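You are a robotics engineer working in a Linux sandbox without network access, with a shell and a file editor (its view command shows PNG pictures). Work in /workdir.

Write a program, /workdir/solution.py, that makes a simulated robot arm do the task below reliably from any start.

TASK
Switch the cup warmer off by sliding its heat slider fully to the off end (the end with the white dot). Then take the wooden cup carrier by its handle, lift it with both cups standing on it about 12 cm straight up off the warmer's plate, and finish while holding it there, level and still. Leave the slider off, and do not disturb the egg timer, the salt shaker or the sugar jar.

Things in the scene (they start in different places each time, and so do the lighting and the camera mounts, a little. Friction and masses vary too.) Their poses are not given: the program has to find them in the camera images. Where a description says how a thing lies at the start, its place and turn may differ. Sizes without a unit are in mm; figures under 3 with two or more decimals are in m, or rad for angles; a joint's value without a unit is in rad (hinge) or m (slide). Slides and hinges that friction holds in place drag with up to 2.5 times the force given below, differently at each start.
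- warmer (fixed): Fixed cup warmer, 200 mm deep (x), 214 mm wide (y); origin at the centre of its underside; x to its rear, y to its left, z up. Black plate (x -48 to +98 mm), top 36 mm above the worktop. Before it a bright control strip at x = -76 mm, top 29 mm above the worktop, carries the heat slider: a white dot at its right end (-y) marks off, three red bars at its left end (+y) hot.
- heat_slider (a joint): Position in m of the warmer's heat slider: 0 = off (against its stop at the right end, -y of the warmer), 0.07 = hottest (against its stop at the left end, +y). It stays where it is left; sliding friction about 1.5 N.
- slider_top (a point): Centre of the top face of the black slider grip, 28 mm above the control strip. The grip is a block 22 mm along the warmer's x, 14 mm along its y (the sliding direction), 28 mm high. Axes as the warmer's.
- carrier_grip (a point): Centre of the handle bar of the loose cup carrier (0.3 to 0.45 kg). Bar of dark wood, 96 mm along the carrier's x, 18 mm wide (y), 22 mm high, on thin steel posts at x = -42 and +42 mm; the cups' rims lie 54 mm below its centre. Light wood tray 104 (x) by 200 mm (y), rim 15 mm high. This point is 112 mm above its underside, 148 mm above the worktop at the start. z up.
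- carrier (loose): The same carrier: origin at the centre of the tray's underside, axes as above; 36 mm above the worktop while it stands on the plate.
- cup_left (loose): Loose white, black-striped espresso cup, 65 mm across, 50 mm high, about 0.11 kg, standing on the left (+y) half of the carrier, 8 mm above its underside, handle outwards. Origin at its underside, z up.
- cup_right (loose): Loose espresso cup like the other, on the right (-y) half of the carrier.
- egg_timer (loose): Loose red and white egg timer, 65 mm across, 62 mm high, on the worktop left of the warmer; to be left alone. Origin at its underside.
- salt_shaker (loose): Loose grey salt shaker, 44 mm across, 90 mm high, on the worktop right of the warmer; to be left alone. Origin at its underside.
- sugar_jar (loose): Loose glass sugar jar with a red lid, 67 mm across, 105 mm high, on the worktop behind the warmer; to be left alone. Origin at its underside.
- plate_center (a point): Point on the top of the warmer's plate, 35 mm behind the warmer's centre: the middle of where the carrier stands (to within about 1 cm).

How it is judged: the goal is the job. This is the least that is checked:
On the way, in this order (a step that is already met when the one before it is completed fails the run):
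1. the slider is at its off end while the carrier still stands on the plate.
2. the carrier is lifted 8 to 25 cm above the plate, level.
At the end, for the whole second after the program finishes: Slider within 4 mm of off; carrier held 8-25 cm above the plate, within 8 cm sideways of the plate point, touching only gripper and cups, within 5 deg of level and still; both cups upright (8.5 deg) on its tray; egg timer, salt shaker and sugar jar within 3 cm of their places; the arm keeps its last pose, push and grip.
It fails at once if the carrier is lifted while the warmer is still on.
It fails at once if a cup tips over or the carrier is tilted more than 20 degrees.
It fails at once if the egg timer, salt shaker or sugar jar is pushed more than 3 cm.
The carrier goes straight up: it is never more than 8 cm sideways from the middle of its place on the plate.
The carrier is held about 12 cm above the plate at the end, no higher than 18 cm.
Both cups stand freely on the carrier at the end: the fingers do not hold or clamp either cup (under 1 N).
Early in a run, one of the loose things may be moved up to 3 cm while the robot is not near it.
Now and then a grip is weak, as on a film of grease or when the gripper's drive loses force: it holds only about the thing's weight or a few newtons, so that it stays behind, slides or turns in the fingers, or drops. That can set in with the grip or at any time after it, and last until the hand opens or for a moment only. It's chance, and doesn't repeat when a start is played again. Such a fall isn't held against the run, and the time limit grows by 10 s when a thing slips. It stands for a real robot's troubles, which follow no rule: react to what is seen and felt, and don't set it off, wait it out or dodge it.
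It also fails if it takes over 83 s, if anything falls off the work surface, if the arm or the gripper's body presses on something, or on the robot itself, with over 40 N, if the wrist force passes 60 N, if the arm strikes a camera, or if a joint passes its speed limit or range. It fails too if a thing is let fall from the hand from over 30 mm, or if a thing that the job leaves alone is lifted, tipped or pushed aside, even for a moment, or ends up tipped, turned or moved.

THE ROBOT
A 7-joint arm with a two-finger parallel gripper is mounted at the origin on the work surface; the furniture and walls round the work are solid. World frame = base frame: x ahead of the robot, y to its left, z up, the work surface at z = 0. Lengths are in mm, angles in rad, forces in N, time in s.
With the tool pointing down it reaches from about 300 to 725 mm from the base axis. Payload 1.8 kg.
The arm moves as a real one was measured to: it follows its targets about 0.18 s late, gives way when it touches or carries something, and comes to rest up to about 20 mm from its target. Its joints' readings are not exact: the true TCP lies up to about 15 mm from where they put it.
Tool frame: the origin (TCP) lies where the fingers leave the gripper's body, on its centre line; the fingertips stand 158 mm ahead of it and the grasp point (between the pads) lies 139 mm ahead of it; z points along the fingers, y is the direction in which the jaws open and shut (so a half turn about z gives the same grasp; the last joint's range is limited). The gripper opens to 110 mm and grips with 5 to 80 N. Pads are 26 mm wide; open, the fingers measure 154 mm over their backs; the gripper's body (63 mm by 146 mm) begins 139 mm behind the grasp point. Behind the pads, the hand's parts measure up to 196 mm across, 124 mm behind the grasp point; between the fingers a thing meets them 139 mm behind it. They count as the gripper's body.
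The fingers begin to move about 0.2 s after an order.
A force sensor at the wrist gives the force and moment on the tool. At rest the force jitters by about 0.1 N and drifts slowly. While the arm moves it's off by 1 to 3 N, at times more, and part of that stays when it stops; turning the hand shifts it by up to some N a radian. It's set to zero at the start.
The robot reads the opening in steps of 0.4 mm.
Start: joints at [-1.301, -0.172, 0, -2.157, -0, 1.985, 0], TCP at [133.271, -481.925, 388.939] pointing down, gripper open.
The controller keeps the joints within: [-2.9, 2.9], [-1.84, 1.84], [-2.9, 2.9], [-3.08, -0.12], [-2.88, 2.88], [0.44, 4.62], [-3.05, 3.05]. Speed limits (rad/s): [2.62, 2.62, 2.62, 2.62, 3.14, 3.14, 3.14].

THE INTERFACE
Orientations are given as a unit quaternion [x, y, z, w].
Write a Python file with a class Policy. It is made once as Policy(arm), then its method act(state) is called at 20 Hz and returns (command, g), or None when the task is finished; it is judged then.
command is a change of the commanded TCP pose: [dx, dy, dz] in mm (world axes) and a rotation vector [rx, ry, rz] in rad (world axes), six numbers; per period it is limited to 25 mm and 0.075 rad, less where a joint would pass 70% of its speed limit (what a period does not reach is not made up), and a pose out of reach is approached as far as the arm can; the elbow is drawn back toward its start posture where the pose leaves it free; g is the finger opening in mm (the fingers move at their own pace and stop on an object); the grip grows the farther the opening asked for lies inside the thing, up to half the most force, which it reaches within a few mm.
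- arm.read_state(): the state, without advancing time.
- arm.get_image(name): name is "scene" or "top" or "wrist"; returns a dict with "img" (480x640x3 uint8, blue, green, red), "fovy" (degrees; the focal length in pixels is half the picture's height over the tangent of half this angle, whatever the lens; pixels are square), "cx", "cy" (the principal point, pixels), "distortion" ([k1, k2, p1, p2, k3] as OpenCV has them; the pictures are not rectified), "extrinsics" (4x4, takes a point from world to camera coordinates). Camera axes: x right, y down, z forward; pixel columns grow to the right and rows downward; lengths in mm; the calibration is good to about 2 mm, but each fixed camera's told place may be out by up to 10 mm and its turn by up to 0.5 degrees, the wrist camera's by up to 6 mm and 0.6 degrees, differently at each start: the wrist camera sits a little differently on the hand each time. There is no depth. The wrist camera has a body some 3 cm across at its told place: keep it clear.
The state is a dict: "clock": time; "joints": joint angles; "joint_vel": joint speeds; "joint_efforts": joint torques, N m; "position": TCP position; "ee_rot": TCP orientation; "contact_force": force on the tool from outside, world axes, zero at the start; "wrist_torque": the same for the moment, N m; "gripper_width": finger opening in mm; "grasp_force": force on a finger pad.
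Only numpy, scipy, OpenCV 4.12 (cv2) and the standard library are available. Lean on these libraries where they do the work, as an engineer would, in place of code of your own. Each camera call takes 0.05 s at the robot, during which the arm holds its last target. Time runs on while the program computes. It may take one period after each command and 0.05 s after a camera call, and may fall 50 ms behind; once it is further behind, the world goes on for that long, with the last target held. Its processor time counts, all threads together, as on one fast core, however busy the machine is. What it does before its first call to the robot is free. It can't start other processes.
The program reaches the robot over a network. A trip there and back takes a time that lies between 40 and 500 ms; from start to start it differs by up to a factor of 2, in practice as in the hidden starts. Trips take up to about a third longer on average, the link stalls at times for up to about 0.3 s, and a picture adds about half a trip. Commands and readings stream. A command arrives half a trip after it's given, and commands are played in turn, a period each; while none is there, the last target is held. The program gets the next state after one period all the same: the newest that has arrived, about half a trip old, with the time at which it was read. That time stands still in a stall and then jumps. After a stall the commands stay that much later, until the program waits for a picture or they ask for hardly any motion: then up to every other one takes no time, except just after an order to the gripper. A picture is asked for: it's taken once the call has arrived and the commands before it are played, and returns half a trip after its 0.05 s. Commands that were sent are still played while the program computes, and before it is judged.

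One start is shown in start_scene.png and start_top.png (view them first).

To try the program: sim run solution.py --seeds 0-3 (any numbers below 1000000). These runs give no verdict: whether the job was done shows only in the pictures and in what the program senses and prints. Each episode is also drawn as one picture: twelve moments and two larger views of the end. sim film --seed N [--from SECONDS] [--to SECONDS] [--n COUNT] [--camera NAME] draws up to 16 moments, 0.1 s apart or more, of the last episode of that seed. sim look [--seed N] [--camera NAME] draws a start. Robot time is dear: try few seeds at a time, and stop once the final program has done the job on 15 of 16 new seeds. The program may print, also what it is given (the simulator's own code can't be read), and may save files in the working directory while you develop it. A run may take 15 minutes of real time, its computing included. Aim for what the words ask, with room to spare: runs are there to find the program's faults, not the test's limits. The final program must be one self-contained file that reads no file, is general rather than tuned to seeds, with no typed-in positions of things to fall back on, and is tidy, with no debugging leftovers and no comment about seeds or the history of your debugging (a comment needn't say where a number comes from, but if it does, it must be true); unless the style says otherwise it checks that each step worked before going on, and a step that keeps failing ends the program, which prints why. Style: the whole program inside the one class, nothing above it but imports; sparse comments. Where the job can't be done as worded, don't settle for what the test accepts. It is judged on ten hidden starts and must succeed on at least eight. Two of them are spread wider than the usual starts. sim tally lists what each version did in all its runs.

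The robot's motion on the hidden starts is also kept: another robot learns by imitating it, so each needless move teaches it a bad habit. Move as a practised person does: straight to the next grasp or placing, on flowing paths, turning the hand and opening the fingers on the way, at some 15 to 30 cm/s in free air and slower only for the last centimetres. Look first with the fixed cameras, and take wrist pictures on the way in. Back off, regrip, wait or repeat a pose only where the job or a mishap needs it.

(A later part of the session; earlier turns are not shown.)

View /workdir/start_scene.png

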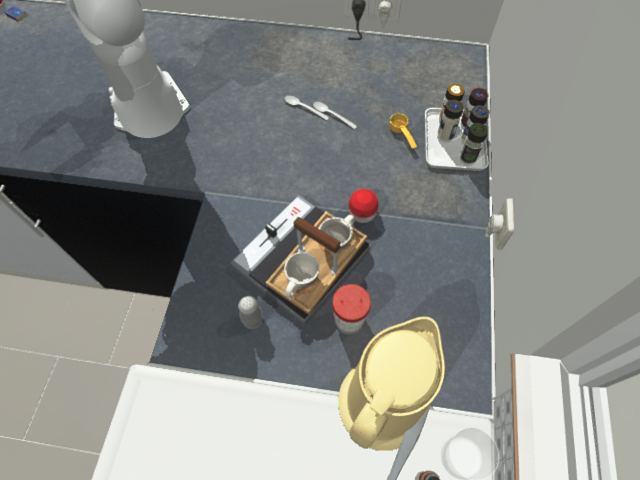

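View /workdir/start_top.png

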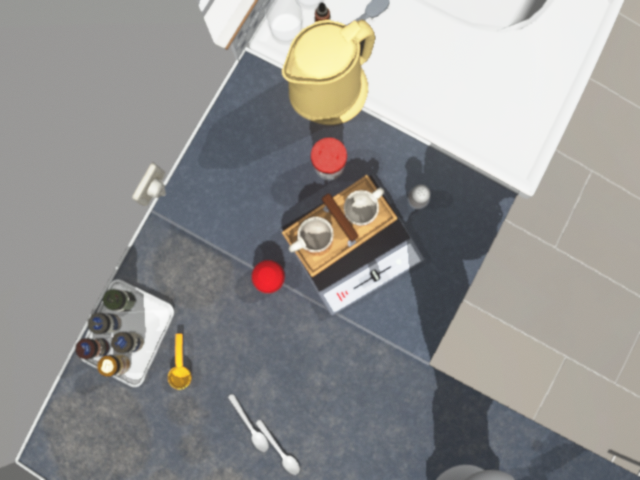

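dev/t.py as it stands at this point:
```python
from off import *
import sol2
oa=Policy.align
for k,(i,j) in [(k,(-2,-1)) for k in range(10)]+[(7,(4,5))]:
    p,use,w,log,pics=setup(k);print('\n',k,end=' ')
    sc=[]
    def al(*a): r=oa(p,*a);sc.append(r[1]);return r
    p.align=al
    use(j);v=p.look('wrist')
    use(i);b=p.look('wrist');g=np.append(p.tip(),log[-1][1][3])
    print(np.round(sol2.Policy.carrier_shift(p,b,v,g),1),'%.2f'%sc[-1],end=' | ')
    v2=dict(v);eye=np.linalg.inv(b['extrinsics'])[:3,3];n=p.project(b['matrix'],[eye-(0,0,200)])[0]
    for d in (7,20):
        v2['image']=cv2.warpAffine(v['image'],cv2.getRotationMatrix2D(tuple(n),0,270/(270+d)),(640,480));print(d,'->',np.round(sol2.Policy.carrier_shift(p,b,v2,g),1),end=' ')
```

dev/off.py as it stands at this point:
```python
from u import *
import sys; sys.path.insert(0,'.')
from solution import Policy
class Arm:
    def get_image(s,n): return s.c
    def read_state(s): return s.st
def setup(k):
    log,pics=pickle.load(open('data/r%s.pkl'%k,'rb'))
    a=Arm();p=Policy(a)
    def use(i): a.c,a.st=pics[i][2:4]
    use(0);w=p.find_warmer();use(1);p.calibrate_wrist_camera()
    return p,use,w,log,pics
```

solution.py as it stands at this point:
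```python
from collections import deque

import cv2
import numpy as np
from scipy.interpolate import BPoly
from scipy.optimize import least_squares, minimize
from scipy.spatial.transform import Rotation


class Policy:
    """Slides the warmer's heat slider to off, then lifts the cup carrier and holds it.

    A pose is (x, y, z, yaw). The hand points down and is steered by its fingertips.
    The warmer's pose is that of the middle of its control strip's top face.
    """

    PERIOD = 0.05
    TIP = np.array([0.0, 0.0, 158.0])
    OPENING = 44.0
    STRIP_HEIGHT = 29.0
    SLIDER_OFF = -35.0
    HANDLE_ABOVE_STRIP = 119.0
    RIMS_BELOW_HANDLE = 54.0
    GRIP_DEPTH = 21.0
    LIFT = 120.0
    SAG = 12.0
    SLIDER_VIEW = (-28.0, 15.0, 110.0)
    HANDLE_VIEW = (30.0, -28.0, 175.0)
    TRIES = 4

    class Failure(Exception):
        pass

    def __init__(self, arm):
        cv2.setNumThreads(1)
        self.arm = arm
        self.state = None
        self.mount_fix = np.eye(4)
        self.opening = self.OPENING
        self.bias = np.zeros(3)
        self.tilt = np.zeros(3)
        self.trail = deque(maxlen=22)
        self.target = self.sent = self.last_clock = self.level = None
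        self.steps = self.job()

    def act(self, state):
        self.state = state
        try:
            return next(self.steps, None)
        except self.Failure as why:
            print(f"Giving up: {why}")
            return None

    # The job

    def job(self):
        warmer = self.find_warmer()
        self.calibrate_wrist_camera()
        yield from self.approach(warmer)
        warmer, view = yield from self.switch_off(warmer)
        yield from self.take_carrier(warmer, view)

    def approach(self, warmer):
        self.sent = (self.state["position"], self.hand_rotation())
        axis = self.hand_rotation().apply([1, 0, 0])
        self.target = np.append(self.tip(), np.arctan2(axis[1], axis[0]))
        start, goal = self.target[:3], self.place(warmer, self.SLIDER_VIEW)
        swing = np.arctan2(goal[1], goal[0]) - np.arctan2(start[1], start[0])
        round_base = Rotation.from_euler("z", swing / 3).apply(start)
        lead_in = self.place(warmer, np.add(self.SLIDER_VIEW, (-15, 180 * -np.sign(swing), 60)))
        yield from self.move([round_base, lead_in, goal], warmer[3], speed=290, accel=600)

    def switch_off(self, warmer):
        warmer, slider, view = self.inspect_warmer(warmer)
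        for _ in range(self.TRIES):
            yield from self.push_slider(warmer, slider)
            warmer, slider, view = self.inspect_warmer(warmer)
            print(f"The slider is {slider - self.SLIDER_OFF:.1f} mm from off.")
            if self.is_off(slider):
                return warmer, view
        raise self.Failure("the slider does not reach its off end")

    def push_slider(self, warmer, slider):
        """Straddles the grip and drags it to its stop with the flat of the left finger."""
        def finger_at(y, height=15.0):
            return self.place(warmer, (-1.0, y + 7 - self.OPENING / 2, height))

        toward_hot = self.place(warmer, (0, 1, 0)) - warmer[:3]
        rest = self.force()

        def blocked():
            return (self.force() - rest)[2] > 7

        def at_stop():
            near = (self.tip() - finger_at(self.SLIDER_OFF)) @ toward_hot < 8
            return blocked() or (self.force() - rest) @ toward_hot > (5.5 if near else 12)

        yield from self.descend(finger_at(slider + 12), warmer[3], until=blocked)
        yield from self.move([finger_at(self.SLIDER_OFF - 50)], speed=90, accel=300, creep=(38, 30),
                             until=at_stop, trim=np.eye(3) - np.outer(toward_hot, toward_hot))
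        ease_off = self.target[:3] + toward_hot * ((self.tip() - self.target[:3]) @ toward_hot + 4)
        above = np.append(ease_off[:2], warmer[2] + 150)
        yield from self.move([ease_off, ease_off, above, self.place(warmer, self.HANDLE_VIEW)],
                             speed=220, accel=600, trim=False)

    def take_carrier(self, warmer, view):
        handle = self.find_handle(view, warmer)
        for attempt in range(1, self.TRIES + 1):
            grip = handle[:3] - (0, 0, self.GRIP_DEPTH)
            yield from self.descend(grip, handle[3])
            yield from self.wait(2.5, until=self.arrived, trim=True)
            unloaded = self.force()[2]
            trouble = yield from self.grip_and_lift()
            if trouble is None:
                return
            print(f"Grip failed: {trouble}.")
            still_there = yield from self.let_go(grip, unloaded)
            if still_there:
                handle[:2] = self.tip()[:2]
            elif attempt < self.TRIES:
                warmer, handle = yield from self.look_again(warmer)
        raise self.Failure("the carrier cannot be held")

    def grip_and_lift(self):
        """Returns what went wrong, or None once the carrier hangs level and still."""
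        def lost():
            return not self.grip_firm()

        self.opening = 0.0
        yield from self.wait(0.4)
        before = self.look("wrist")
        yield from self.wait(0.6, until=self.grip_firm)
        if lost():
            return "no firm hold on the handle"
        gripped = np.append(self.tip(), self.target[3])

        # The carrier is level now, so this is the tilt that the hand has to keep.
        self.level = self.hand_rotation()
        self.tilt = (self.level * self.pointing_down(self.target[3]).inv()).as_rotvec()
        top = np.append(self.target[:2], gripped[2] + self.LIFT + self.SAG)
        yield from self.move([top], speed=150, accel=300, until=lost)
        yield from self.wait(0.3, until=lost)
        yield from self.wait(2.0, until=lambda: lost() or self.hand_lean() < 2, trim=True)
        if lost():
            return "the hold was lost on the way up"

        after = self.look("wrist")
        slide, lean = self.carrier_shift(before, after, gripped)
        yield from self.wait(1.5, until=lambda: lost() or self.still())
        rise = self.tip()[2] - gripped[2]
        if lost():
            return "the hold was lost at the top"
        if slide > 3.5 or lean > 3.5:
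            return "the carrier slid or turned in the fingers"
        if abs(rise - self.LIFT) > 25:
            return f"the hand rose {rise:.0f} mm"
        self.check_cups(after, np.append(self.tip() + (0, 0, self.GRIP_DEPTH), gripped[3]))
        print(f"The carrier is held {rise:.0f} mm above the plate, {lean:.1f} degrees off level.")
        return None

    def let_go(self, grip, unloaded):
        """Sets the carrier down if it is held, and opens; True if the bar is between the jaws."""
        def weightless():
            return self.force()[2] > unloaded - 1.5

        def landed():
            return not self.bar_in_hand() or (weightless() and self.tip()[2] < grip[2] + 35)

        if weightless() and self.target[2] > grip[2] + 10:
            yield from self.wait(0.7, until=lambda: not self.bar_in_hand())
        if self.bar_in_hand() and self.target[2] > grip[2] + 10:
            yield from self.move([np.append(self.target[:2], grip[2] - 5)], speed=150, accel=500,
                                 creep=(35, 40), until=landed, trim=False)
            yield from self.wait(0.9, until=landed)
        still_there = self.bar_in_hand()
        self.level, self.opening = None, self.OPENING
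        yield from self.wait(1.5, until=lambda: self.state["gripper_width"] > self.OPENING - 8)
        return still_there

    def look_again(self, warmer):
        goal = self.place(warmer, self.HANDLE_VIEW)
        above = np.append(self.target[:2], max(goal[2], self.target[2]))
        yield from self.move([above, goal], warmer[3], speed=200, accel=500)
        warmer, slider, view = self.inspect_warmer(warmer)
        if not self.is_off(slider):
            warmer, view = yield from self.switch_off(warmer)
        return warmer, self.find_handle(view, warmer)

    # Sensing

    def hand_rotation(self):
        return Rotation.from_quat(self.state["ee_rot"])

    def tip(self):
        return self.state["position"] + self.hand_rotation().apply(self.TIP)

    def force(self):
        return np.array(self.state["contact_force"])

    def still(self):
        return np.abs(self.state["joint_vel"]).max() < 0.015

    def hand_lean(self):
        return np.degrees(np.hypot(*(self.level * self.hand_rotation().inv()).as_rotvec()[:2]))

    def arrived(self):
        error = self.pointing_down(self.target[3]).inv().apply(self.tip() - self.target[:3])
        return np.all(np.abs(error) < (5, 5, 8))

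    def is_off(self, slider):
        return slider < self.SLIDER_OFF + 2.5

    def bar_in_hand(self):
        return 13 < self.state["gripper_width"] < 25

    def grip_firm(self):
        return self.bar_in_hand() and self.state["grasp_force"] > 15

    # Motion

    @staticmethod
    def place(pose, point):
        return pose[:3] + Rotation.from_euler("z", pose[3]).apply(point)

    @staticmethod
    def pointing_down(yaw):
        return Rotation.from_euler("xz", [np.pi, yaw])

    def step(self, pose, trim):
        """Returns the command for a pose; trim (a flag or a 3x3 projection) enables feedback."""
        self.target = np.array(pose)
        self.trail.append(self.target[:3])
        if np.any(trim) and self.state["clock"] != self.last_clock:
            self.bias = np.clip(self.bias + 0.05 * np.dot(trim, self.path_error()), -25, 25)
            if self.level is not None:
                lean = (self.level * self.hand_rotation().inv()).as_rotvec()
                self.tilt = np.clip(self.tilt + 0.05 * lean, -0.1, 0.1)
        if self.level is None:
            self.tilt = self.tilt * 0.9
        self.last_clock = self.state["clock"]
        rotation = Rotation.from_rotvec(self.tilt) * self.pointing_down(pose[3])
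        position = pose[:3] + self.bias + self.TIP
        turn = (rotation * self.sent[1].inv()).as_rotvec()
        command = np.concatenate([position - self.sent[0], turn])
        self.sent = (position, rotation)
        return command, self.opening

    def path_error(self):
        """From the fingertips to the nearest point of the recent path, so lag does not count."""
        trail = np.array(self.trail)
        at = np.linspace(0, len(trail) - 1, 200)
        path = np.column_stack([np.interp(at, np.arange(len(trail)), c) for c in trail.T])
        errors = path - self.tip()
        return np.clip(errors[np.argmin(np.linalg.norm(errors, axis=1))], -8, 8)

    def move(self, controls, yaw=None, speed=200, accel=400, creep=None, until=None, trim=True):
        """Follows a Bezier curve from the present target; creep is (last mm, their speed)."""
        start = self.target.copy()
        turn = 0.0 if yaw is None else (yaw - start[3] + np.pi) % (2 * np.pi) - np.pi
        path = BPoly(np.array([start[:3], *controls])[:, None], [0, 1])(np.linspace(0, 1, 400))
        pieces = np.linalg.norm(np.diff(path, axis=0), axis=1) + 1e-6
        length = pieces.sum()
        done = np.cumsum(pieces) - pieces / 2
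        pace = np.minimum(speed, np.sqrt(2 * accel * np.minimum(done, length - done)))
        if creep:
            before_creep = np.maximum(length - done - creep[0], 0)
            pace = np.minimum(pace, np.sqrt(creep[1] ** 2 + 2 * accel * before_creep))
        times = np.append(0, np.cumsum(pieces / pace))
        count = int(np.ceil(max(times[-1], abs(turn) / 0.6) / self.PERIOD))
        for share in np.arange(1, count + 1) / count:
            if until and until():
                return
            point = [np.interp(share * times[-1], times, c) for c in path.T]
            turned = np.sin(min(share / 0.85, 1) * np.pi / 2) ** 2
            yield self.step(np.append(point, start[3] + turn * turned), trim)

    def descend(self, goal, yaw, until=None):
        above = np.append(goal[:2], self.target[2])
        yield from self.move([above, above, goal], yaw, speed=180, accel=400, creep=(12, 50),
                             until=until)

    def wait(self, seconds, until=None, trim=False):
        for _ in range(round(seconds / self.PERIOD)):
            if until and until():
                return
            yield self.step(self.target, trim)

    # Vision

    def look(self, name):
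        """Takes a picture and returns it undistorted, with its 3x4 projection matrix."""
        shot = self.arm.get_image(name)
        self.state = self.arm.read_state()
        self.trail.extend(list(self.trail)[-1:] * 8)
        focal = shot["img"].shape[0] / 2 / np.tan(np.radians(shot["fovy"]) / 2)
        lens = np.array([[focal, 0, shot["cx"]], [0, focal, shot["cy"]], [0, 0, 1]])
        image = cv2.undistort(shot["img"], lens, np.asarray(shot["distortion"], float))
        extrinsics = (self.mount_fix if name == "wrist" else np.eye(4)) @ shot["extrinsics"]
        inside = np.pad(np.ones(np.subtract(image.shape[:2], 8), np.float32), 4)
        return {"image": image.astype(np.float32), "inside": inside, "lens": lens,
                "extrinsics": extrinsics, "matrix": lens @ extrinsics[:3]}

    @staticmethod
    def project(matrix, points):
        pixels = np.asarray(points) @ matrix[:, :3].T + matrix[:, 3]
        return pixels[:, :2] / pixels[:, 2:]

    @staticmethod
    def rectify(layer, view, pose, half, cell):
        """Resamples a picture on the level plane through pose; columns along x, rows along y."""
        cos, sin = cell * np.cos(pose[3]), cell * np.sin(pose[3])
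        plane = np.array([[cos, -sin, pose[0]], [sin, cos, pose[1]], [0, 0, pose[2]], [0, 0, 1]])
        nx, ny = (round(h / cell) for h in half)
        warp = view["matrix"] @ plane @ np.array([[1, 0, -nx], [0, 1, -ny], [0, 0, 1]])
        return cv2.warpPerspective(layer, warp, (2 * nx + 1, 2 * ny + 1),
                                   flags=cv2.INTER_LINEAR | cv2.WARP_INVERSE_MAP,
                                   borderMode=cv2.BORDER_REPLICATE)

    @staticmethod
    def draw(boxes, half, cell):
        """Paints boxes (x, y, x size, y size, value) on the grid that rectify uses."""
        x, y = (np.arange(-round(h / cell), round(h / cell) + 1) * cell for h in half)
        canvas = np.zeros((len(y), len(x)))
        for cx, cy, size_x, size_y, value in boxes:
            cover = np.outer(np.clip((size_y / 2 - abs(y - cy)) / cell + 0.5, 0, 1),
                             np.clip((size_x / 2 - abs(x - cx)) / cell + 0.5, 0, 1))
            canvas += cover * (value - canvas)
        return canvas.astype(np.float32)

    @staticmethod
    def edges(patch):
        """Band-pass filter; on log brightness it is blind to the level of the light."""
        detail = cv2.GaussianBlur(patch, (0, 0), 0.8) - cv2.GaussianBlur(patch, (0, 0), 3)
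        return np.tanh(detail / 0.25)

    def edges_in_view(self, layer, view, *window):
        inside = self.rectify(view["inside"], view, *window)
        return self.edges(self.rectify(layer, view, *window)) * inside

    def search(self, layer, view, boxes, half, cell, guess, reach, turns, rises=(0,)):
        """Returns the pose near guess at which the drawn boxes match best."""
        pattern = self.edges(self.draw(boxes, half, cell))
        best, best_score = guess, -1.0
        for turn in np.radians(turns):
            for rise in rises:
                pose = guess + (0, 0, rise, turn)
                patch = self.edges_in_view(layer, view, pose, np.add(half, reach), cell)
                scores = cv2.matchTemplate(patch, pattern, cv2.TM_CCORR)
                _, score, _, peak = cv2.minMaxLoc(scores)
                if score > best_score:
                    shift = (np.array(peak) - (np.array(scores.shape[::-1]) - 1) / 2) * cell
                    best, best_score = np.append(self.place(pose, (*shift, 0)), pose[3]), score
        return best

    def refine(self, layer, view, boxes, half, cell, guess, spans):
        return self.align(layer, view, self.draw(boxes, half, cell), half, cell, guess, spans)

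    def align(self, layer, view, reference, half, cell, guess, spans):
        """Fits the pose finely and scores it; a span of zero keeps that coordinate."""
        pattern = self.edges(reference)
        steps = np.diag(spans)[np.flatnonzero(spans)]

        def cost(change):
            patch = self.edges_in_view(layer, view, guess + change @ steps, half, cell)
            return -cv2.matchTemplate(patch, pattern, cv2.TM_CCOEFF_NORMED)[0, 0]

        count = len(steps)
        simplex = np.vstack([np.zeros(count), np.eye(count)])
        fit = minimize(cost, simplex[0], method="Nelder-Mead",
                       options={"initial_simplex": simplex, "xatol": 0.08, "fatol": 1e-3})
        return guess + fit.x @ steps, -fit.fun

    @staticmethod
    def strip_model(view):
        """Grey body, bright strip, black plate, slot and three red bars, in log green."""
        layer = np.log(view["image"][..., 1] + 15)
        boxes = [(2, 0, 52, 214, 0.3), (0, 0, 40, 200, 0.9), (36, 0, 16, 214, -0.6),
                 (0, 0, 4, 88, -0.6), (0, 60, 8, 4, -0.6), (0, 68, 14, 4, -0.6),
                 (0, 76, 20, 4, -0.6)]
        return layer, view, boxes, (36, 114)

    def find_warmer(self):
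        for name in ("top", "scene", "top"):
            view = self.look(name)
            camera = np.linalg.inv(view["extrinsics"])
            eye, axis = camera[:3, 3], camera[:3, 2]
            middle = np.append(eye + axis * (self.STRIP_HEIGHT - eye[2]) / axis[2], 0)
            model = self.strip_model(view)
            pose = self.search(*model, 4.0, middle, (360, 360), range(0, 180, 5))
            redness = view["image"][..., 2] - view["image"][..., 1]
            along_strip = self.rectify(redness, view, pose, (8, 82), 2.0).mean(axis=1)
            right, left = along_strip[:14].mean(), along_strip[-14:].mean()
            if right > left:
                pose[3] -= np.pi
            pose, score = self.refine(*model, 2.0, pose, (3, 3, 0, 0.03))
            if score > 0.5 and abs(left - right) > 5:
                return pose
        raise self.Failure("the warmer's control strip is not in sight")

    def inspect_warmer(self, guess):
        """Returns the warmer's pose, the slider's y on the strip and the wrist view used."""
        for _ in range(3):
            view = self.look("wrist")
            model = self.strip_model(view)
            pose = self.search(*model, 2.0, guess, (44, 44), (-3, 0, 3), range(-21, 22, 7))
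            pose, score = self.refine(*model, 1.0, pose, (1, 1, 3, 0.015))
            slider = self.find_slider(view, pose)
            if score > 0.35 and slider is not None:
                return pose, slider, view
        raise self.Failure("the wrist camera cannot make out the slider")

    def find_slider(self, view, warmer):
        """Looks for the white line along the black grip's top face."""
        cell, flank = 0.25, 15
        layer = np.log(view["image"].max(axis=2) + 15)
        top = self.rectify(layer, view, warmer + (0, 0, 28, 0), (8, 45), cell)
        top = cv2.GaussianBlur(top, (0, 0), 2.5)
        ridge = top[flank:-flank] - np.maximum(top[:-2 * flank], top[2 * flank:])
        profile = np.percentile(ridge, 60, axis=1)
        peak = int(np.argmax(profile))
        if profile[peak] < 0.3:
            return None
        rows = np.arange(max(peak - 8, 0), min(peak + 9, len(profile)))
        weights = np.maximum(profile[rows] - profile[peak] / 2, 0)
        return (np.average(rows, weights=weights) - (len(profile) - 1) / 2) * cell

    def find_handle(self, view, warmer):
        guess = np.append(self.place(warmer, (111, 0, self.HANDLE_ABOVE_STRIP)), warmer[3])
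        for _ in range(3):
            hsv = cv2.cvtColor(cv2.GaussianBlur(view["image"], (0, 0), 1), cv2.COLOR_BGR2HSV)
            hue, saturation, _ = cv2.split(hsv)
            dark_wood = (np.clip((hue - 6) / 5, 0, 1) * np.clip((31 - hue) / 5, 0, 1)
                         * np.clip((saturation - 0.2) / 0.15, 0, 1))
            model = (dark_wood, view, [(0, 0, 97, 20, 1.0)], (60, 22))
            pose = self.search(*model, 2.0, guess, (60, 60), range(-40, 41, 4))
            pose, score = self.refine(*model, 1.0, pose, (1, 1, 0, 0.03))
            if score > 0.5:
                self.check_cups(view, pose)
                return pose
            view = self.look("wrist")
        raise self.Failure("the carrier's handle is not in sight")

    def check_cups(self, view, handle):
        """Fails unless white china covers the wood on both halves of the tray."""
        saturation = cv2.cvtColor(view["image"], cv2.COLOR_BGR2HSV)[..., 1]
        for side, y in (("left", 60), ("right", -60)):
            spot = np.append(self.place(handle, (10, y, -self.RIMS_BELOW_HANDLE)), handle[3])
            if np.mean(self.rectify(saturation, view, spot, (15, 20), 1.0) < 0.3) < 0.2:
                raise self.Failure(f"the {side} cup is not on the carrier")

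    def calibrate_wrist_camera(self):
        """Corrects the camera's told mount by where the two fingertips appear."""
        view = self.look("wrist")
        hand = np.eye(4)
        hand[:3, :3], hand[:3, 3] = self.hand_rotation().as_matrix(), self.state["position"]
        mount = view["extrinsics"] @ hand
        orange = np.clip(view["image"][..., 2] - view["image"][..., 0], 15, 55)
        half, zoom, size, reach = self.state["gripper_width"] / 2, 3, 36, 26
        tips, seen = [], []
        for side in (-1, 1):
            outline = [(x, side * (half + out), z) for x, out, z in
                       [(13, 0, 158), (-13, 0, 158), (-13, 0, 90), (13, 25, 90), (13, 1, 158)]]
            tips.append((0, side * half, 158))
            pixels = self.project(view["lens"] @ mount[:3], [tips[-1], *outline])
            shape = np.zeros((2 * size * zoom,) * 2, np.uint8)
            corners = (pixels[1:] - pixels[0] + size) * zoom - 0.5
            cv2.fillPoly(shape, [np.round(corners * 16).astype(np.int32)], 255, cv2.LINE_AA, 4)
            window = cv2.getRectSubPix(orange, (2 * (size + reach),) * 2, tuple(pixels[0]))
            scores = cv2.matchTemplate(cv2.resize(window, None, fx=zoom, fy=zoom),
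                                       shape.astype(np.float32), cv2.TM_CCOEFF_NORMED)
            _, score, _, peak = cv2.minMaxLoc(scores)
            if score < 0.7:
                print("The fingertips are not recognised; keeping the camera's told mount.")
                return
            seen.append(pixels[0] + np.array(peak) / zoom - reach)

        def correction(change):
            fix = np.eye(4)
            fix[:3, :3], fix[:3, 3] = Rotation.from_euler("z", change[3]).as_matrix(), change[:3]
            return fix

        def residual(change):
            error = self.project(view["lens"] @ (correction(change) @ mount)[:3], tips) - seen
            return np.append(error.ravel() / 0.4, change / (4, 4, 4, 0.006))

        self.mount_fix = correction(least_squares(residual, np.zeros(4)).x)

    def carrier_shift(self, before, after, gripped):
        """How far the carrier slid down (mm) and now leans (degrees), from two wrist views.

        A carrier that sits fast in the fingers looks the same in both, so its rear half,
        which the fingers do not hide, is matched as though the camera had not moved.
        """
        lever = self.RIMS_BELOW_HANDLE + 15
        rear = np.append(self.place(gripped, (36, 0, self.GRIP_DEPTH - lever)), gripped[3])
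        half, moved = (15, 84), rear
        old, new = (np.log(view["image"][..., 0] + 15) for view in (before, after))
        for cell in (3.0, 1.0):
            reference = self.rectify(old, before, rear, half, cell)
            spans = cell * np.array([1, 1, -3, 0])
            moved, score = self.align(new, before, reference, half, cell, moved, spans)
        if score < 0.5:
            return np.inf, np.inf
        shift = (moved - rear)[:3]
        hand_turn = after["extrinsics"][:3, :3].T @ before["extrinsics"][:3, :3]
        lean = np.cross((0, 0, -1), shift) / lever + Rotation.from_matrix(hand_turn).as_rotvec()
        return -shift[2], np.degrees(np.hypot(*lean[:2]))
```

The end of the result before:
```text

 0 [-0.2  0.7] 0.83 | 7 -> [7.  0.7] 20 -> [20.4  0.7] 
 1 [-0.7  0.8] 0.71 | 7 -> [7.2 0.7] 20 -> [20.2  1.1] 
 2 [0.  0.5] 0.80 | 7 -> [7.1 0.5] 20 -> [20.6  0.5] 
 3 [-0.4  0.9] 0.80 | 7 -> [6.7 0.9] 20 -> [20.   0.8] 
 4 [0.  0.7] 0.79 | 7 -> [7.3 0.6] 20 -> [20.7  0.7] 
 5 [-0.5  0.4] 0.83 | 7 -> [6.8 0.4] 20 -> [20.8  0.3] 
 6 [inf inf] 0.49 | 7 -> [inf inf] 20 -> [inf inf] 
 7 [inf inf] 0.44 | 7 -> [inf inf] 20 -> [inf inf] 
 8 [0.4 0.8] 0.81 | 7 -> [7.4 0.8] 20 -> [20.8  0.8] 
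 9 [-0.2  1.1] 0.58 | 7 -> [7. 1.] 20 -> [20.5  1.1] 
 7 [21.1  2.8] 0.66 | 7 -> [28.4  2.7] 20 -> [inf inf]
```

```bash
cd /workdir; python3 - <<'E'
s=open('dev/sol2.py').read()
def rep(a,b):
    global s
    assert s.count(a)==1,(s.count(a),a)
    s=s.replace(a,b)
rep("        pattern = self.edges(reference)\n",'        pattern = self.edges(reference) * self.rectify(view["inside"], view, guess, half, cell)\n')
rep('''        column = round(''','''        # The handle is left out: it lies at another depth than the cups and the tray.
        column = round(''')
rep("        if score < 0.5:\n            return np.inf","        if score < 0.4:\n            return np.inf")
open('dev/sol2.py','w').write(s);open('solution.py','w').write(s)
E
python3 dev/t.py; echo; awk 'length>100' solution.py; cat solution.py
```

```text

 0 [-0.1  0.7] 0.98 | 7 -> [7.  0.7] 20 -> [20.5  0.7] 
 1 [0.2 0.6] 0.94 | 7 -> [7.7 0.5] 20 -> [22.4  0.5] 
 2 [0.1 0.5] 0.96 | 7 -> [7.1 0.5] 20 -> [20.6  0.5] 
 3 [0.  0.8] 0.95 | 7 -> [7.2 0.8] 20 -> [20.2  0.8] 
 4 [0.1 0.6] 0.95 | 7 -> [7.1 0.7] 20 -> [20.8  0.7] 
 5 [-0.4  0.4] 0.99 | 7 -> [6.9 0.4] 20 -> [20.6  0.4] 
 6 [-0.2  0.4] 0.87 | 7 -> [7.2 0.4] 20 -> [20.4  0.4] 
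 7 [6.2 1.7] 0.75 | 7 -> [14.7  2. ] 20 -> [30.6  2.7] 
 8 [0.4 0.8] 0.95 | 7 -> [7.3 0.8] 20 -> [20.8  0.8] 
 9 [-0.2  1. ] 0.98 | 7 -> [7.3 1. ] 20 -> [20.7  1.1] 
 7 [21.1  2.8] 0.92 | 7 -> [28.4  2.7] 20 -> [14.2  3.1] 
from collections import deque

import cv2
import numpy as np
from scipy.interpolate import BPoly
from scipy.optimize import least_squares, minimize
from scipy.spatial.transform import Rotation


class Policy:
    """Slides the warmer's heat slider to off, then lifts the cup carrier and holds it.

    A pose is (x, y, z, yaw). The hand points down and is steered by its fingertips.
    The warmer's pose is that of the middle of its control strip's top face.
    """

    PERIOD = 0.05
    TIP = np.array([0.0, 0.0, 158.0])
    OPENING = 44.0
    STRIP_HEIGHT = 29.0
    SLIDER_OFF = -35.0
    HANDLE_ABOVE_STRIP = 119.0
    RIMS_BELOW_HANDLE = 54.0
    GRIP_DEPTH = 21.0
    LIFT = 120.0
    SAG = 12.0
    SLIDER_VIEW = (-28.0, 15.0, 110.0)
    HANDLE_VIEW = (30.0, -28.0, 175.0)
    TRIES = 4

    class Failure(Exception):
        pass

    def __init__(self, arm):
        cv2.setNumThreads(1)
        self.arm = arm
        self.state = None
        self.mount_fix = np.eye(4)
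        self.opening = self.OPENING
        self.bias = np.zeros(3)
        self.tilt = np.zeros(3)
        self.trail = deque(maxlen=22)
        self.target = self.sent = self.last_clock = self.level = None
        self.steps = self.job()

    def act(self, state):
        self.state = state
        try:
            return next(self.steps, None)
        except self.Failure as why:
            print(f"Giving up: {why}")
            return None

    # The job

    def job(self):
        warmer = self.find_warmer()
        self.calibrate_wrist_camera()
        yield from self.approach(warmer)
        warmer, view = yield from self.switch_off(warmer)
        yield from self.take_carrier(warmer, view)

    def approach(self, warmer):
        self.sent = (self.state["position"], self.hand_rotation())
        axis = self.hand_rotation().apply([1, 0, 0])
        self.target = np.append(self.tip(), np.arctan2(axis[1], axis[0]))
        start, goal = self.target[:3], self.place(warmer, self.SLIDER_VIEW)
        swing = np.arctan2(goal[1], goal[0]) - np.arctan2(start[1], start[0])
        round_base = Rotation.from_euler("z", swing / 3).apply(start)
        lead_in = self.place(warmer, np.add(self.SLIDER_VIEW, (-15, 180 * -np.sign(swing), 60)))
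        yield from self.move([round_base, lead_in, goal], warmer[3], speed=290, accel=600)

    def switch_off(self, warmer):
        warmer, slider, view = self.inspect_warmer(warmer)
        for _ in range(self.TRIES):
            yield from self.push_slider(warmer, slider)
            warmer, slider, view = self.inspect_warmer(warmer)
            print(f"The slider is {slider - self.SLIDER_OFF:.1f} mm from off.")
            if self.is_off(slider):
                return warmer, view
        raise self.Failure("the slider does not reach its off end")

    def push_slider(self, warmer, slider):
        """Straddles the grip and drags it to its stop with the flat of the left finger."""
        def finger_at(y, height=15.0):
            return self.place(warmer, (-1.0, y + 7 - self.OPENING / 2, height))

        toward_hot = self.place(warmer, (0, 1, 0)) - warmer[:3]
        rest = self.force()

        def blocked():
            return (self.force() - rest)[2] > 7

        def at_stop():
            near = (self.tip() - finger_at(self.SLIDER_OFF)) @ toward_hot < 8
            return blocked() or (self.force() - rest) @ toward_hot > (5.5 if near else 12)

        yield from self.descend(finger_at(slider + 12), warmer[3], until=blocked)
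        yield from self.move([finger_at(self.SLIDER_OFF - 50)], speed=90, accel=300, creep=(38, 30),
                             until=at_stop, trim=np.eye(3) - np.outer(toward_hot, toward_hot))
        ease_off = self.target[:3] + toward_hot * ((self.tip() - self.target[:3]) @ toward_hot + 4)
        above = np.append(ease_off[:2], warmer[2] + 150)
        yield from self.move([ease_off, ease_off, above, self.place(warmer, self.HANDLE_VIEW)],
                             speed=220, accel=600, trim=False)

    def take_carrier(self, warmer, view):
        handle = self.find_handle(view, warmer)
        for attempt in range(1, self.TRIES + 1):
            grip = handle[:3] - (0, 0, self.GRIP_DEPTH)
            yield from self.descend(grip, handle[3])
            yield from self.wait(2.5, until=self.arrived, trim=True)
            unloaded = self.force()[2]
            trouble = yield from self.grip_and_lift()
            if trouble is None:
                return
            print(f"Grip failed: {trouble}.")
            still_there = yield from self.let_go(grip, unloaded)
            if still_there:
                handle[:2] = self.tip()[:2]
            elif attempt < self.TRIES:
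                warmer, handle = yield from self.look_again(warmer)
        raise self.Failure("the carrier cannot be held")

    def grip_and_lift(self):
        """Returns what went wrong, or None once the carrier hangs level and still."""
        def lost():
            return not self.grip_firm()

        self.opening = 0.0
        yield from self.wait(0.4)
        before = self.look("wrist")
        yield from self.wait(0.6, until=self.grip_firm)
        if lost():
            return "no firm hold on the handle"
        gripped = np.append(self.tip(), self.target[3])

        # The carrier is level now, so this is the tilt that the hand has to keep.
        self.level = self.hand_rotation()
        self.tilt = (self.level * self.pointing_down(self.target[3]).inv()).as_rotvec()
        top = np.append(self.target[:2], gripped[2] + self.LIFT + self.SAG)
        yield from self.move([top], speed=150, accel=300, until=lost)
        yield from self.wait(0.3, until=lost)
        yield from self.wait(2.0, until=lambda: lost() or self.hand_lean() < 2, trim=True)
        if lost():
            return "the hold was lost on the way up"

        after = self.look("wrist")
        slide, lean = self.carrier_shift(before, after, gripped)
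        yield from self.wait(1.5, until=lambda: lost() or self.still())
        rise = self.tip()[2] - gripped[2]
        if lost():
            return "the hold was lost at the top"
        if slide > 3.5 or lean > 3.5:
            return "the carrier slid or turned in the fingers"
        if abs(rise - self.LIFT) > 25:
            return f"the hand rose {rise:.0f} mm"
        self.check_cups(after, np.append(self.tip() + (0, 0, self.GRIP_DEPTH), gripped[3]))
        print(f"The carrier is held {rise:.0f} mm above the plate, {lean:.1f} degrees off level.")
        return None

    def let_go(self, grip, unloaded):
        """Sets the carrier down if it is held, and opens; True if the bar is between the jaws."""
        def weightless():
            return self.force()[2] > unloaded - 1.5

        def landed():
            return not self.bar_in_hand() or (weightless() and self.tip()[2] < grip[2] + 35)

        if weightless() and self.target[2] > grip[2] + 10:
            yield from self.wait(0.7, until=lambda: not self.bar_in_hand())
        if self.bar_in_hand() and self.target[2] > grip[2] + 10:
            yield from self.move([np.append(self.target[:2], grip[2] - 5)], speed=150, accel=500,
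                                 creep=(35, 40), until=landed, trim=False)
            yield from self.wait(0.9, until=landed)
        still_there = self.bar_in_hand()
        self.level, self.opening = None, self.OPENING
        yield from self.wait(1.5, until=lambda: self.state["gripper_width"] > self.OPENING - 8)
        return still_there

    def look_again(self, warmer):
        goal = self.place(warmer, self.HANDLE_VIEW)
        above = np.append(self.target[:2], max(goal[2], self.target[2]))
        yield from self.move([above, goal], warmer[3], speed=200, accel=500)
        warmer, slider, view = self.inspect_warmer(warmer)
        if not self.is_off(slider):
            warmer, view = yield from self.switch_off(warmer)
        return warmer, self.find_handle(view, warmer)

    # Sensing

    def hand_rotation(self):
        return Rotation.from_quat(self.state["ee_rot"])

    def tip(self):
        return self.state["position"] + self.hand_rotation().apply(self.TIP)

    def force(self):
        return np.array(self.state["contact_force"])

    def still(self):
        return np.abs(self.state["joint_vel"]).max() < 0.015

    def hand_lean(self):
        return np.degrees(np.hypot(*(self.level * self.hand_rotation().inv()).as_rotvec()[:2]))

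    def arrived(self):
        error = self.pointing_down(self.target[3]).inv().apply(self.tip() - self.target[:3])
        return np.all(np.abs(error) < (5, 5, 8))

    def is_off(self, slider):
        return slider < self.SLIDER_OFF + 2.5

    def bar_in_hand(self):
        return 13 < self.state["gripper_width"] < 25

    def grip_firm(self):
        return self.bar_in_hand() and self.state["grasp_force"] > 15

    # Motion

    @staticmethod
    def place(pose, point):
        return pose[:3] + Rotation.from_euler("z", pose[3]).apply(point)

    @staticmethod
    def pointing_down(yaw):
        return Rotation.from_euler("xz", [np.pi, yaw])

    def step(self, pose, trim):
        """Returns the command for a pose; trim (a flag or a 3x3 projection) enables feedback."""
        self.target = np.array(pose)
        self.trail.append(self.target[:3])
        if np.any(trim) and self.state["clock"] != self.last_clock:
            self.bias = np.clip(self.bias + 0.05 * np.dot(trim, self.path_error()), -25, 25)
            if self.level is not None:
                lean = (self.level * self.hand_rotation().inv()).as_rotvec()
                self.tilt = np.clip(self.tilt + 0.05 * lean, -0.1, 0.1)
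        if self.level is None:
            self.tilt = self.tilt * 0.9
        self.last_clock = self.state["clock"]
        rotation = Rotation.from_rotvec(self.tilt) * self.pointing_down(pose[3])
        position = pose[:3] + self.bias + self.TIP
        turn = (rotation * self.sent[1].inv()).as_rotvec()
        command = np.concatenate([position - self.sent[0], turn])
        self.sent = (position, rotation)
        return command, self.opening

    def path_error(self):
        """From the fingertips to the nearest point of the recent path, so lag does not count."""
        trail = np.array(self.trail)
        at = np.linspace(0, len(trail) - 1, 200)
        path = np.column_stack([np.interp(at, np.arange(len(trail)), c) for c in trail.T])
        errors = path - self.tip()
        return np.clip(errors[np.argmin(np.linalg.norm(errors, axis=1))], -8, 8)

    def move(self, controls, yaw=None, speed=200, accel=400, creep=None, until=None, trim=True):
        """Follows a Bezier curve from the present target; creep is (last mm, their speed)."""
        start = self.target.copy()
        turn = 0.0 if yaw is None else (yaw - start[3] + np.pi) % (2 * np.pi) - np.pi
        path = BPoly(np.array([start[:3], *controls])[:, None], [0, 1])(np.linspace(0, 1, 400))
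        pieces = np.linalg.norm(np.diff(path, axis=0), axis=1) + 1e-6
        length = pieces.sum()
        done = np.cumsum(pieces) - pieces / 2
        pace = np.minimum(speed, np.sqrt(2 * accel * np.minimum(done, length - done)))
        if creep:
            before_creep = np.maximum(length - done - creep[0], 0)
            pace = np.minimum(pace, np.sqrt(creep[1] ** 2 + 2 * accel * before_creep))
        times = np.append(0, np.cumsum(pieces / pace))
        count = int(np.ceil(max(times[-1], abs(turn) / 0.6) / self.PERIOD))
        for share in np.arange(1, count + 1) / count:
            if until and until():
                return
            point = [np.interp(share * times[-1], times, c) for c in path.T]
            turned = np.sin(min(share / 0.85, 1) * np.pi / 2) ** 2
            yield self.step(np.append(point, start[3] + turn * turned), trim)

    def descend(self, goal, yaw, until=None):
        above = np.append(goal[:2], self.target[2])
        yield from self.move([above, above, goal], yaw, speed=180, accel=400, creep=(12, 50),
                             until=until)

    def wait(self, seconds, until=None, trim=False):
        for _ in range(round(seconds / self.PERIOD)):
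            if until and until():
                return
            yield self.step(self.target, trim)

    # Vision

    def look(self, name):
        """Takes a picture and returns it undistorted, with its 3x4 projection matrix."""
        shot = self.arm.get_image(name)
        self.state = self.arm.read_state()
        self.trail.extend(list(self.trail)[-1:] * 8)
        focal = shot["img"].shape[0] / 2 / np.tan(np.radians(shot["fovy"]) / 2)
        lens = np.array([[focal, 0, shot["cx"]], [0, focal, shot["cy"]], [0, 0, 1]])
        image = cv2.undistort(shot["img"], lens, np.asarray(shot["distortion"], float))
        extrinsics = (self.mount_fix if name == "wrist" else np.eye(4)) @ shot["extrinsics"]
        inside = np.pad(np.ones(np.subtract(image.shape[:2], 8), np.float32), 4)
        return {"image": image.astype(np.float32), "inside": inside, "lens": lens,
                "extrinsics": extrinsics, "matrix": lens @ extrinsics[:3]}

    @staticmethod
    def project(matrix, points):
        pixels = np.asarray(points) @ matrix[:, :3].T + matrix[:, 3]
        return pixels[:, :2] / pixels[:, 2:]

    @staticmethod
    def rectify(layer, view, pose, half, cell):
        """Resamples a picture on the level plane through pose; columns along x, rows along y."""
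        cos, sin = cell * np.cos(pose[3]), cell * np.sin(pose[3])
        plane = np.array([[cos, -sin, pose[0]], [sin, cos, pose[1]], [0, 0, pose[2]], [0, 0, 1]])
        nx, ny = (round(h / cell) for h in half)
        warp = view["matrix"] @ plane @ np.array([[1, 0, -nx], [0, 1, -ny], [0, 0, 1]])
        return cv2.warpPerspective(layer, warp, (2 * nx + 1, 2 * ny + 1),
                                   flags=cv2.INTER_LINEAR | cv2.WARP_INVERSE_MAP,
                                   borderMode=cv2.BORDER_REPLICATE)

    @staticmethod
    def draw(boxes, half, cell):
        """Paints boxes (x, y, x size, y size, value) on the grid that rectify uses."""
        x, y = (np.arange(-round(h / cell), round(h / cell) + 1) * cell for h in half)
        canvas = np.zeros((len(y), len(x)))
        for cx, cy, size_x, size_y, value in boxes:
            cover = np.outer(np.clip((size_y / 2 - abs(y - cy)) / cell + 0.5, 0, 1),
                             np.clip((size_x / 2 - abs(x - cx)) / cell + 0.5, 0, 1))
            canvas += cover * (value - canvas)
        return canvas.astype(np.float32)

    @staticmethod
    def edges(patch):
        """Band-pass filter; on log brightness it is blind to the level of the light."""
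        detail = cv2.GaussianBlur(patch, (0, 0), 0.8) - cv2.GaussianBlur(patch, (0, 0), 3)
        return np.tanh(detail / 0.25)

    def edges_in_view(self, layer, view, *window):
        inside = self.rectify(view["inside"], view, *window)
        return self.edges(self.rectify(layer, view, *window)) * inside

    def search(self, layer, view, boxes, half, cell, guess, reach, turns, rises=(0,)):
        """Returns the pose near guess at which the drawn boxes match best."""
        pattern = self.edges(self.draw(boxes, half, cell))
        best, best_score = guess, -1.0
        for turn in np.radians(turns):
            for rise in rises:
                pose = guess + (0, 0, rise, turn)
                patch = self.edges_in_view(layer, view, pose, np.add(half, reach), cell)
                scores = cv2.matchTemplate(patch, pattern, cv2.TM_CCORR)
                _, score, _, peak = cv2.minMaxLoc(scores)
                if score > best_score:
                    shift = (np.array(peak) - (np.array(scores.shape[::-1]) - 1) / 2) * cell
                    best, best_score = np.append(self.place(pose, (*shift, 0)), pose[3]), score
        return best

    def refine(self, layer, view, boxes, half, cell, guess, spans):
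        return self.align(layer, view, self.draw(boxes, half, cell), half, cell, guess, spans)

    def align(self, layer, view, reference, half, cell, guess, spans):
        """Fits the pose finely and scores it; a span of zero keeps that coordinate."""
        pattern = self.edges(reference) * self.rectify(view["inside"], view, guess, half, cell)
        steps = np.diag(spans)[np.flatnonzero(spans)]

        def cost(change):
            patch = self.edges_in_view(layer, view, guess + change @ steps, half, cell)
            return -cv2.matchTemplate(patch, pattern, cv2.TM_CCOEFF_NORMED)[0, 0]

        count = len(steps)
        simplex = np.vstack([np.zeros(count), np.eye(count)])
        fit = minimize(cost, simplex[0], method="Nelder-Mead",
                       options={"initial_simplex": simplex, "xatol": 0.08, "fatol": 1e-3})
        return guess + fit.x @ steps, -fit.fun

    @staticmethod
    def strip_model(view):
        """Grey body, bright strip, black plate, slot and three red bars, in log green."""
        layer = np.log(view["image"][..., 1] + 15)
        boxes = [(2, 0, 52, 214, 0.3), (0, 0, 40, 200, 0.9), (36, 0, 16, 214, -0.6),
                 (0, 0, 4, 88, -0.6), (0, 60, 8, 4, -0.6), (0, 68, 14, 4, -0.6),
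                 (0, 76, 20, 4, -0.6)]
        return layer, view, boxes, (36, 114)

    def find_warmer(self):
        for name in ("top", "scene", "top"):
            view = self.look(name)
            camera = np.linalg.inv(view["extrinsics"])
            eye, axis = camera[:3, 3], camera[:3, 2]
            middle = np.append(eye + axis * (self.STRIP_HEIGHT - eye[2]) / axis[2], 0)
            model = self.strip_model(view)
            pose = self.search(*model, 4.0, middle, (360, 360), range(0, 180, 5))
            redness = view["image"][..., 2] - view["image"][..., 1]
            along_strip = self.rectify(redness, view, pose, (8, 82), 2.0).mean(axis=1)
            right, left = along_strip[:14].mean(), along_strip[-14:].mean()
            if right > left:
                pose[3] -= np.pi
            pose, score = self.refine(*model, 2.0, pose, (3, 3, 0, 0.03))
            if score > 0.5 and abs(left - right) > 5:
                return pose
        raise self.Failure("the warmer's control strip is not in sight")

    def inspect_warmer(self, guess):
        """Returns the warmer's pose, the slider's y on the strip and the wrist view used."""
        for _ in range(3):
            view = self.look("wrist")
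            model = self.strip_model(view)
            pose = self.search(*model, 2.0, guess, (44, 44), (-3, 0, 3), range(-21, 22, 7))
            pose, score = self.refine(*model, 1.0, pose, (1, 1, 3, 0.015))
            slider = self.find_slider(view, pose)
            if score > 0.35 and slider is not None:
                return pose, slider, view
        raise self.Failure("the wrist camera cannot make out the slider")

    def find_slider(self, view, warmer):
        """Looks for the white line along the black grip's top face."""
        cell, flank = 0.25, 15
        layer = np.log(view["image"].max(axis=2) + 15)
        top = self.rectify(layer, view, warmer + (0, 0, 28, 0), (8, 45), cell)
        top = cv2.GaussianBlur(top, (0, 0), 2.5)
        ridge = top[flank:-flank] - np.maximum(top[:-2 * flank], top[2 * flank:])
        profile = np.percentile(ridge, 60, axis=1)
        peak = int(np.argmax(profile))
        if profile[peak] < 0.3:
            return None
        rows = np.arange(max(peak - 8, 0), min(peak + 9, len(profile)))
        weights = np.maximum(profile[rows] - profile[peak] / 2, 0)
        return (np.average(rows, weights=weights) - (len(profile) - 1) / 2) * cell

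    def find_handle(self, view, warmer):
        guess = np.append(self.place(warmer, (111, 0, self.HANDLE_ABOVE_STRIP)), warmer[3])
        for _ in range(3):
            hsv = cv2.cvtColor(cv2.GaussianBlur(view["image"], (0, 0), 1), cv2.COLOR_BGR2HSV)
            hue, saturation, _ = cv2.split(hsv)
            dark_wood = (np.clip((hue - 6) / 5, 0, 1) * np.clip((31 - hue) / 5, 0, 1)
                         * np.clip((saturation - 0.2) / 0.15, 0, 1))
            model = (dark_wood, view, [(0, 0, 97, 20, 1.0)], (60, 22))
            pose = self.search(*model, 2.0, guess, (60, 60), range(-40, 41, 4))
            pose, score = self.refine(*model, 1.0, pose, (1, 1, 0, 0.03))
            if score > 0.5:
                self.check_cups(view, pose)
                return pose
            view = self.look("wrist")
        raise self.Failure("the carrier's handle is not in sight")

    def check_cups(self, view, handle):
        """Fails unless white china covers the wood on both halves of the tray."""
        saturation = cv2.cvtColor(view["image"], cv2.COLOR_BGR2HSV)[..., 1]
        for side, y in (("left", 60), ("right", -60)):
            spot = np.append(self.place(handle, (10, y, -self.RIMS_BELOW_HANDLE)), handle[3])
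            if np.mean(self.rectify(saturation, view, spot, (15, 20), 1.0) < 0.3) < 0.2:
                raise self.Failure(f"the {side} cup is not on the carrier")

    def calibrate_wrist_camera(self):
        """Corrects the camera's told mount by where the two fingertips appear."""
        view = self.look("wrist")
        hand = np.eye(4)
        hand[:3, :3], hand[:3, 3] = self.hand_rotation().as_matrix(), self.state["position"]
        mount = view["extrinsics"] @ hand
        orange = np.clip(view["image"][..., 2] - view["image"][..., 0], 15, 55)
        half, zoom, size, reach = self.state["gripper_width"] / 2, 3, 36, 26
        tips, seen = [], []
        for side in (-1, 1):
            outline = [(x, side * (half + out), z) for x, out, z in
                       [(13, 0, 158), (-13, 0, 158), (-13, 0, 90), (13, 25, 90), (13, 1, 158)]]
            tips.append((0, side * half, 158))
            pixels = self.project(view["lens"] @ mount[:3], [tips[-1], *outline])
            shape = np.zeros((2 * size * zoom,) * 2, np.uint8)
            corners = (pixels[1:] - pixels[0] + size) * zoom - 0.5
            cv2.fillPoly(shape, [np.round(corners * 16).astype(np.int32)], 255, cv2.LINE_AA, 4)
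            window = cv2.getRectSubPix(orange, (2 * (size + reach),) * 2, tuple(pixels[0]))
            scores = cv2.matchTemplate(cv2.resize(window, None, fx=zoom, fy=zoom),
                                       shape.astype(np.float32), cv2.TM_CCOEFF_NORMED)
            _, score, _, peak = cv2.minMaxLoc(scores)
            if score < 0.7:
                print("The fingertips are not recognised; keeping the camera's told mount.")
                return
            seen.append(pixels[0] + np.array(peak) / zoom - reach)

        def correction(change):
            fix = np.eye(4)
            fix[:3, :3], fix[:3, 3] = Rotation.from_euler("z", change[3]).as_matrix(), change[:3]
            return fix

        def residual(change):
            error = self.project(view["lens"] @ (correction(change) @ mount)[:3], tips) - seen
            return np.append(error.ravel() / 0.4, change / (4, 4, 4, 0.006))

        self.mount_fix = correction(least_squares(residual, np.zeros(4)).x)

    def carrier_shift(self, before, after, gripped):
        """How far the carrier slid down (mm) and now leans (degrees), from two wrist views.

        A carrier that sits fast in the fingers looks the same in both, so its rear half,
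        which the fingers do not hide, is matched as though the camera had not moved.
        """
        lever = self.RIMS_BELOW_HANDLE + 15
        rear = np.append(self.place(gripped, (36, 0, self.GRIP_DEPTH - lever)), gripped[3])
        half, moved = (15, 84), rear
        old, new = (2 * cv2.cvtColor(view["image"] + 5, cv2.COLOR_BGR2HSV)[..., 1]
                    for view in (before, after))
        # The handle is left out: it lies at another depth than the cups and the tray.
        column = round(self.project(before["matrix"], [gripped[:3]])[0, 0])
        cups_and_tray = dict(before, inside=before["inside"].copy())
        cups_and_tray["inside"][:, column - 45:column + 40] = 0
        for cell in (3.0, 1.0):
            reference = self.rectify(old, before, rear, half, cell)
            spans = cell * np.array([1, 1, -3, 0])
            moved, score = self.align(new, cups_and_tray, reference, half, cell, moved, spans)
        if score < 0.4:
            return np.inf, np.inf
        shift = (moved - rear)[:3]
        hand_turn = after["extrinsics"][:3, :3].T @ before["extrinsics"][:3, :3]
        lean = np.cross((0, 0, -1), shift) / lever + Rotation.from_matrix(hand_turn).as_rotvec()
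        return -shift[2], np.degrees(np.hypot(*lean[:2]))
```

```bash
cd /workdir; cat > dev/t2.py <<'E'
from off import *
out=[]
for k in (7,9):
    p,use,w,log,pics=setup(k)
    use(-1);v=p.look('wrist');use(-2);b=p.look('wrist');g=np.append(p.tip(),log[-1][1][3])
    r=np.append(p.place(g,(36,0,-48)),g[3])
    for x in (b,v):
        out.append(np.rot90(p.rectify(x['image'],b,r,(15,84),1.)))
        e=p.edges(p.rectify(2*cv2.cvtColor(x['image']+5,cv2.COLOR_BGR2HSV)[...,1],b,r,(15,84),1.));out.append(np.rot90(np.dstack([e*127+128]*3)))
cv2.imwrite('dev/m.png',cv2.resize(np.vstack(out).astype(np.uint8),None,fx=4,fy=4))
E
python3 dev/t2.py
```

View /workdir/dev/m.png

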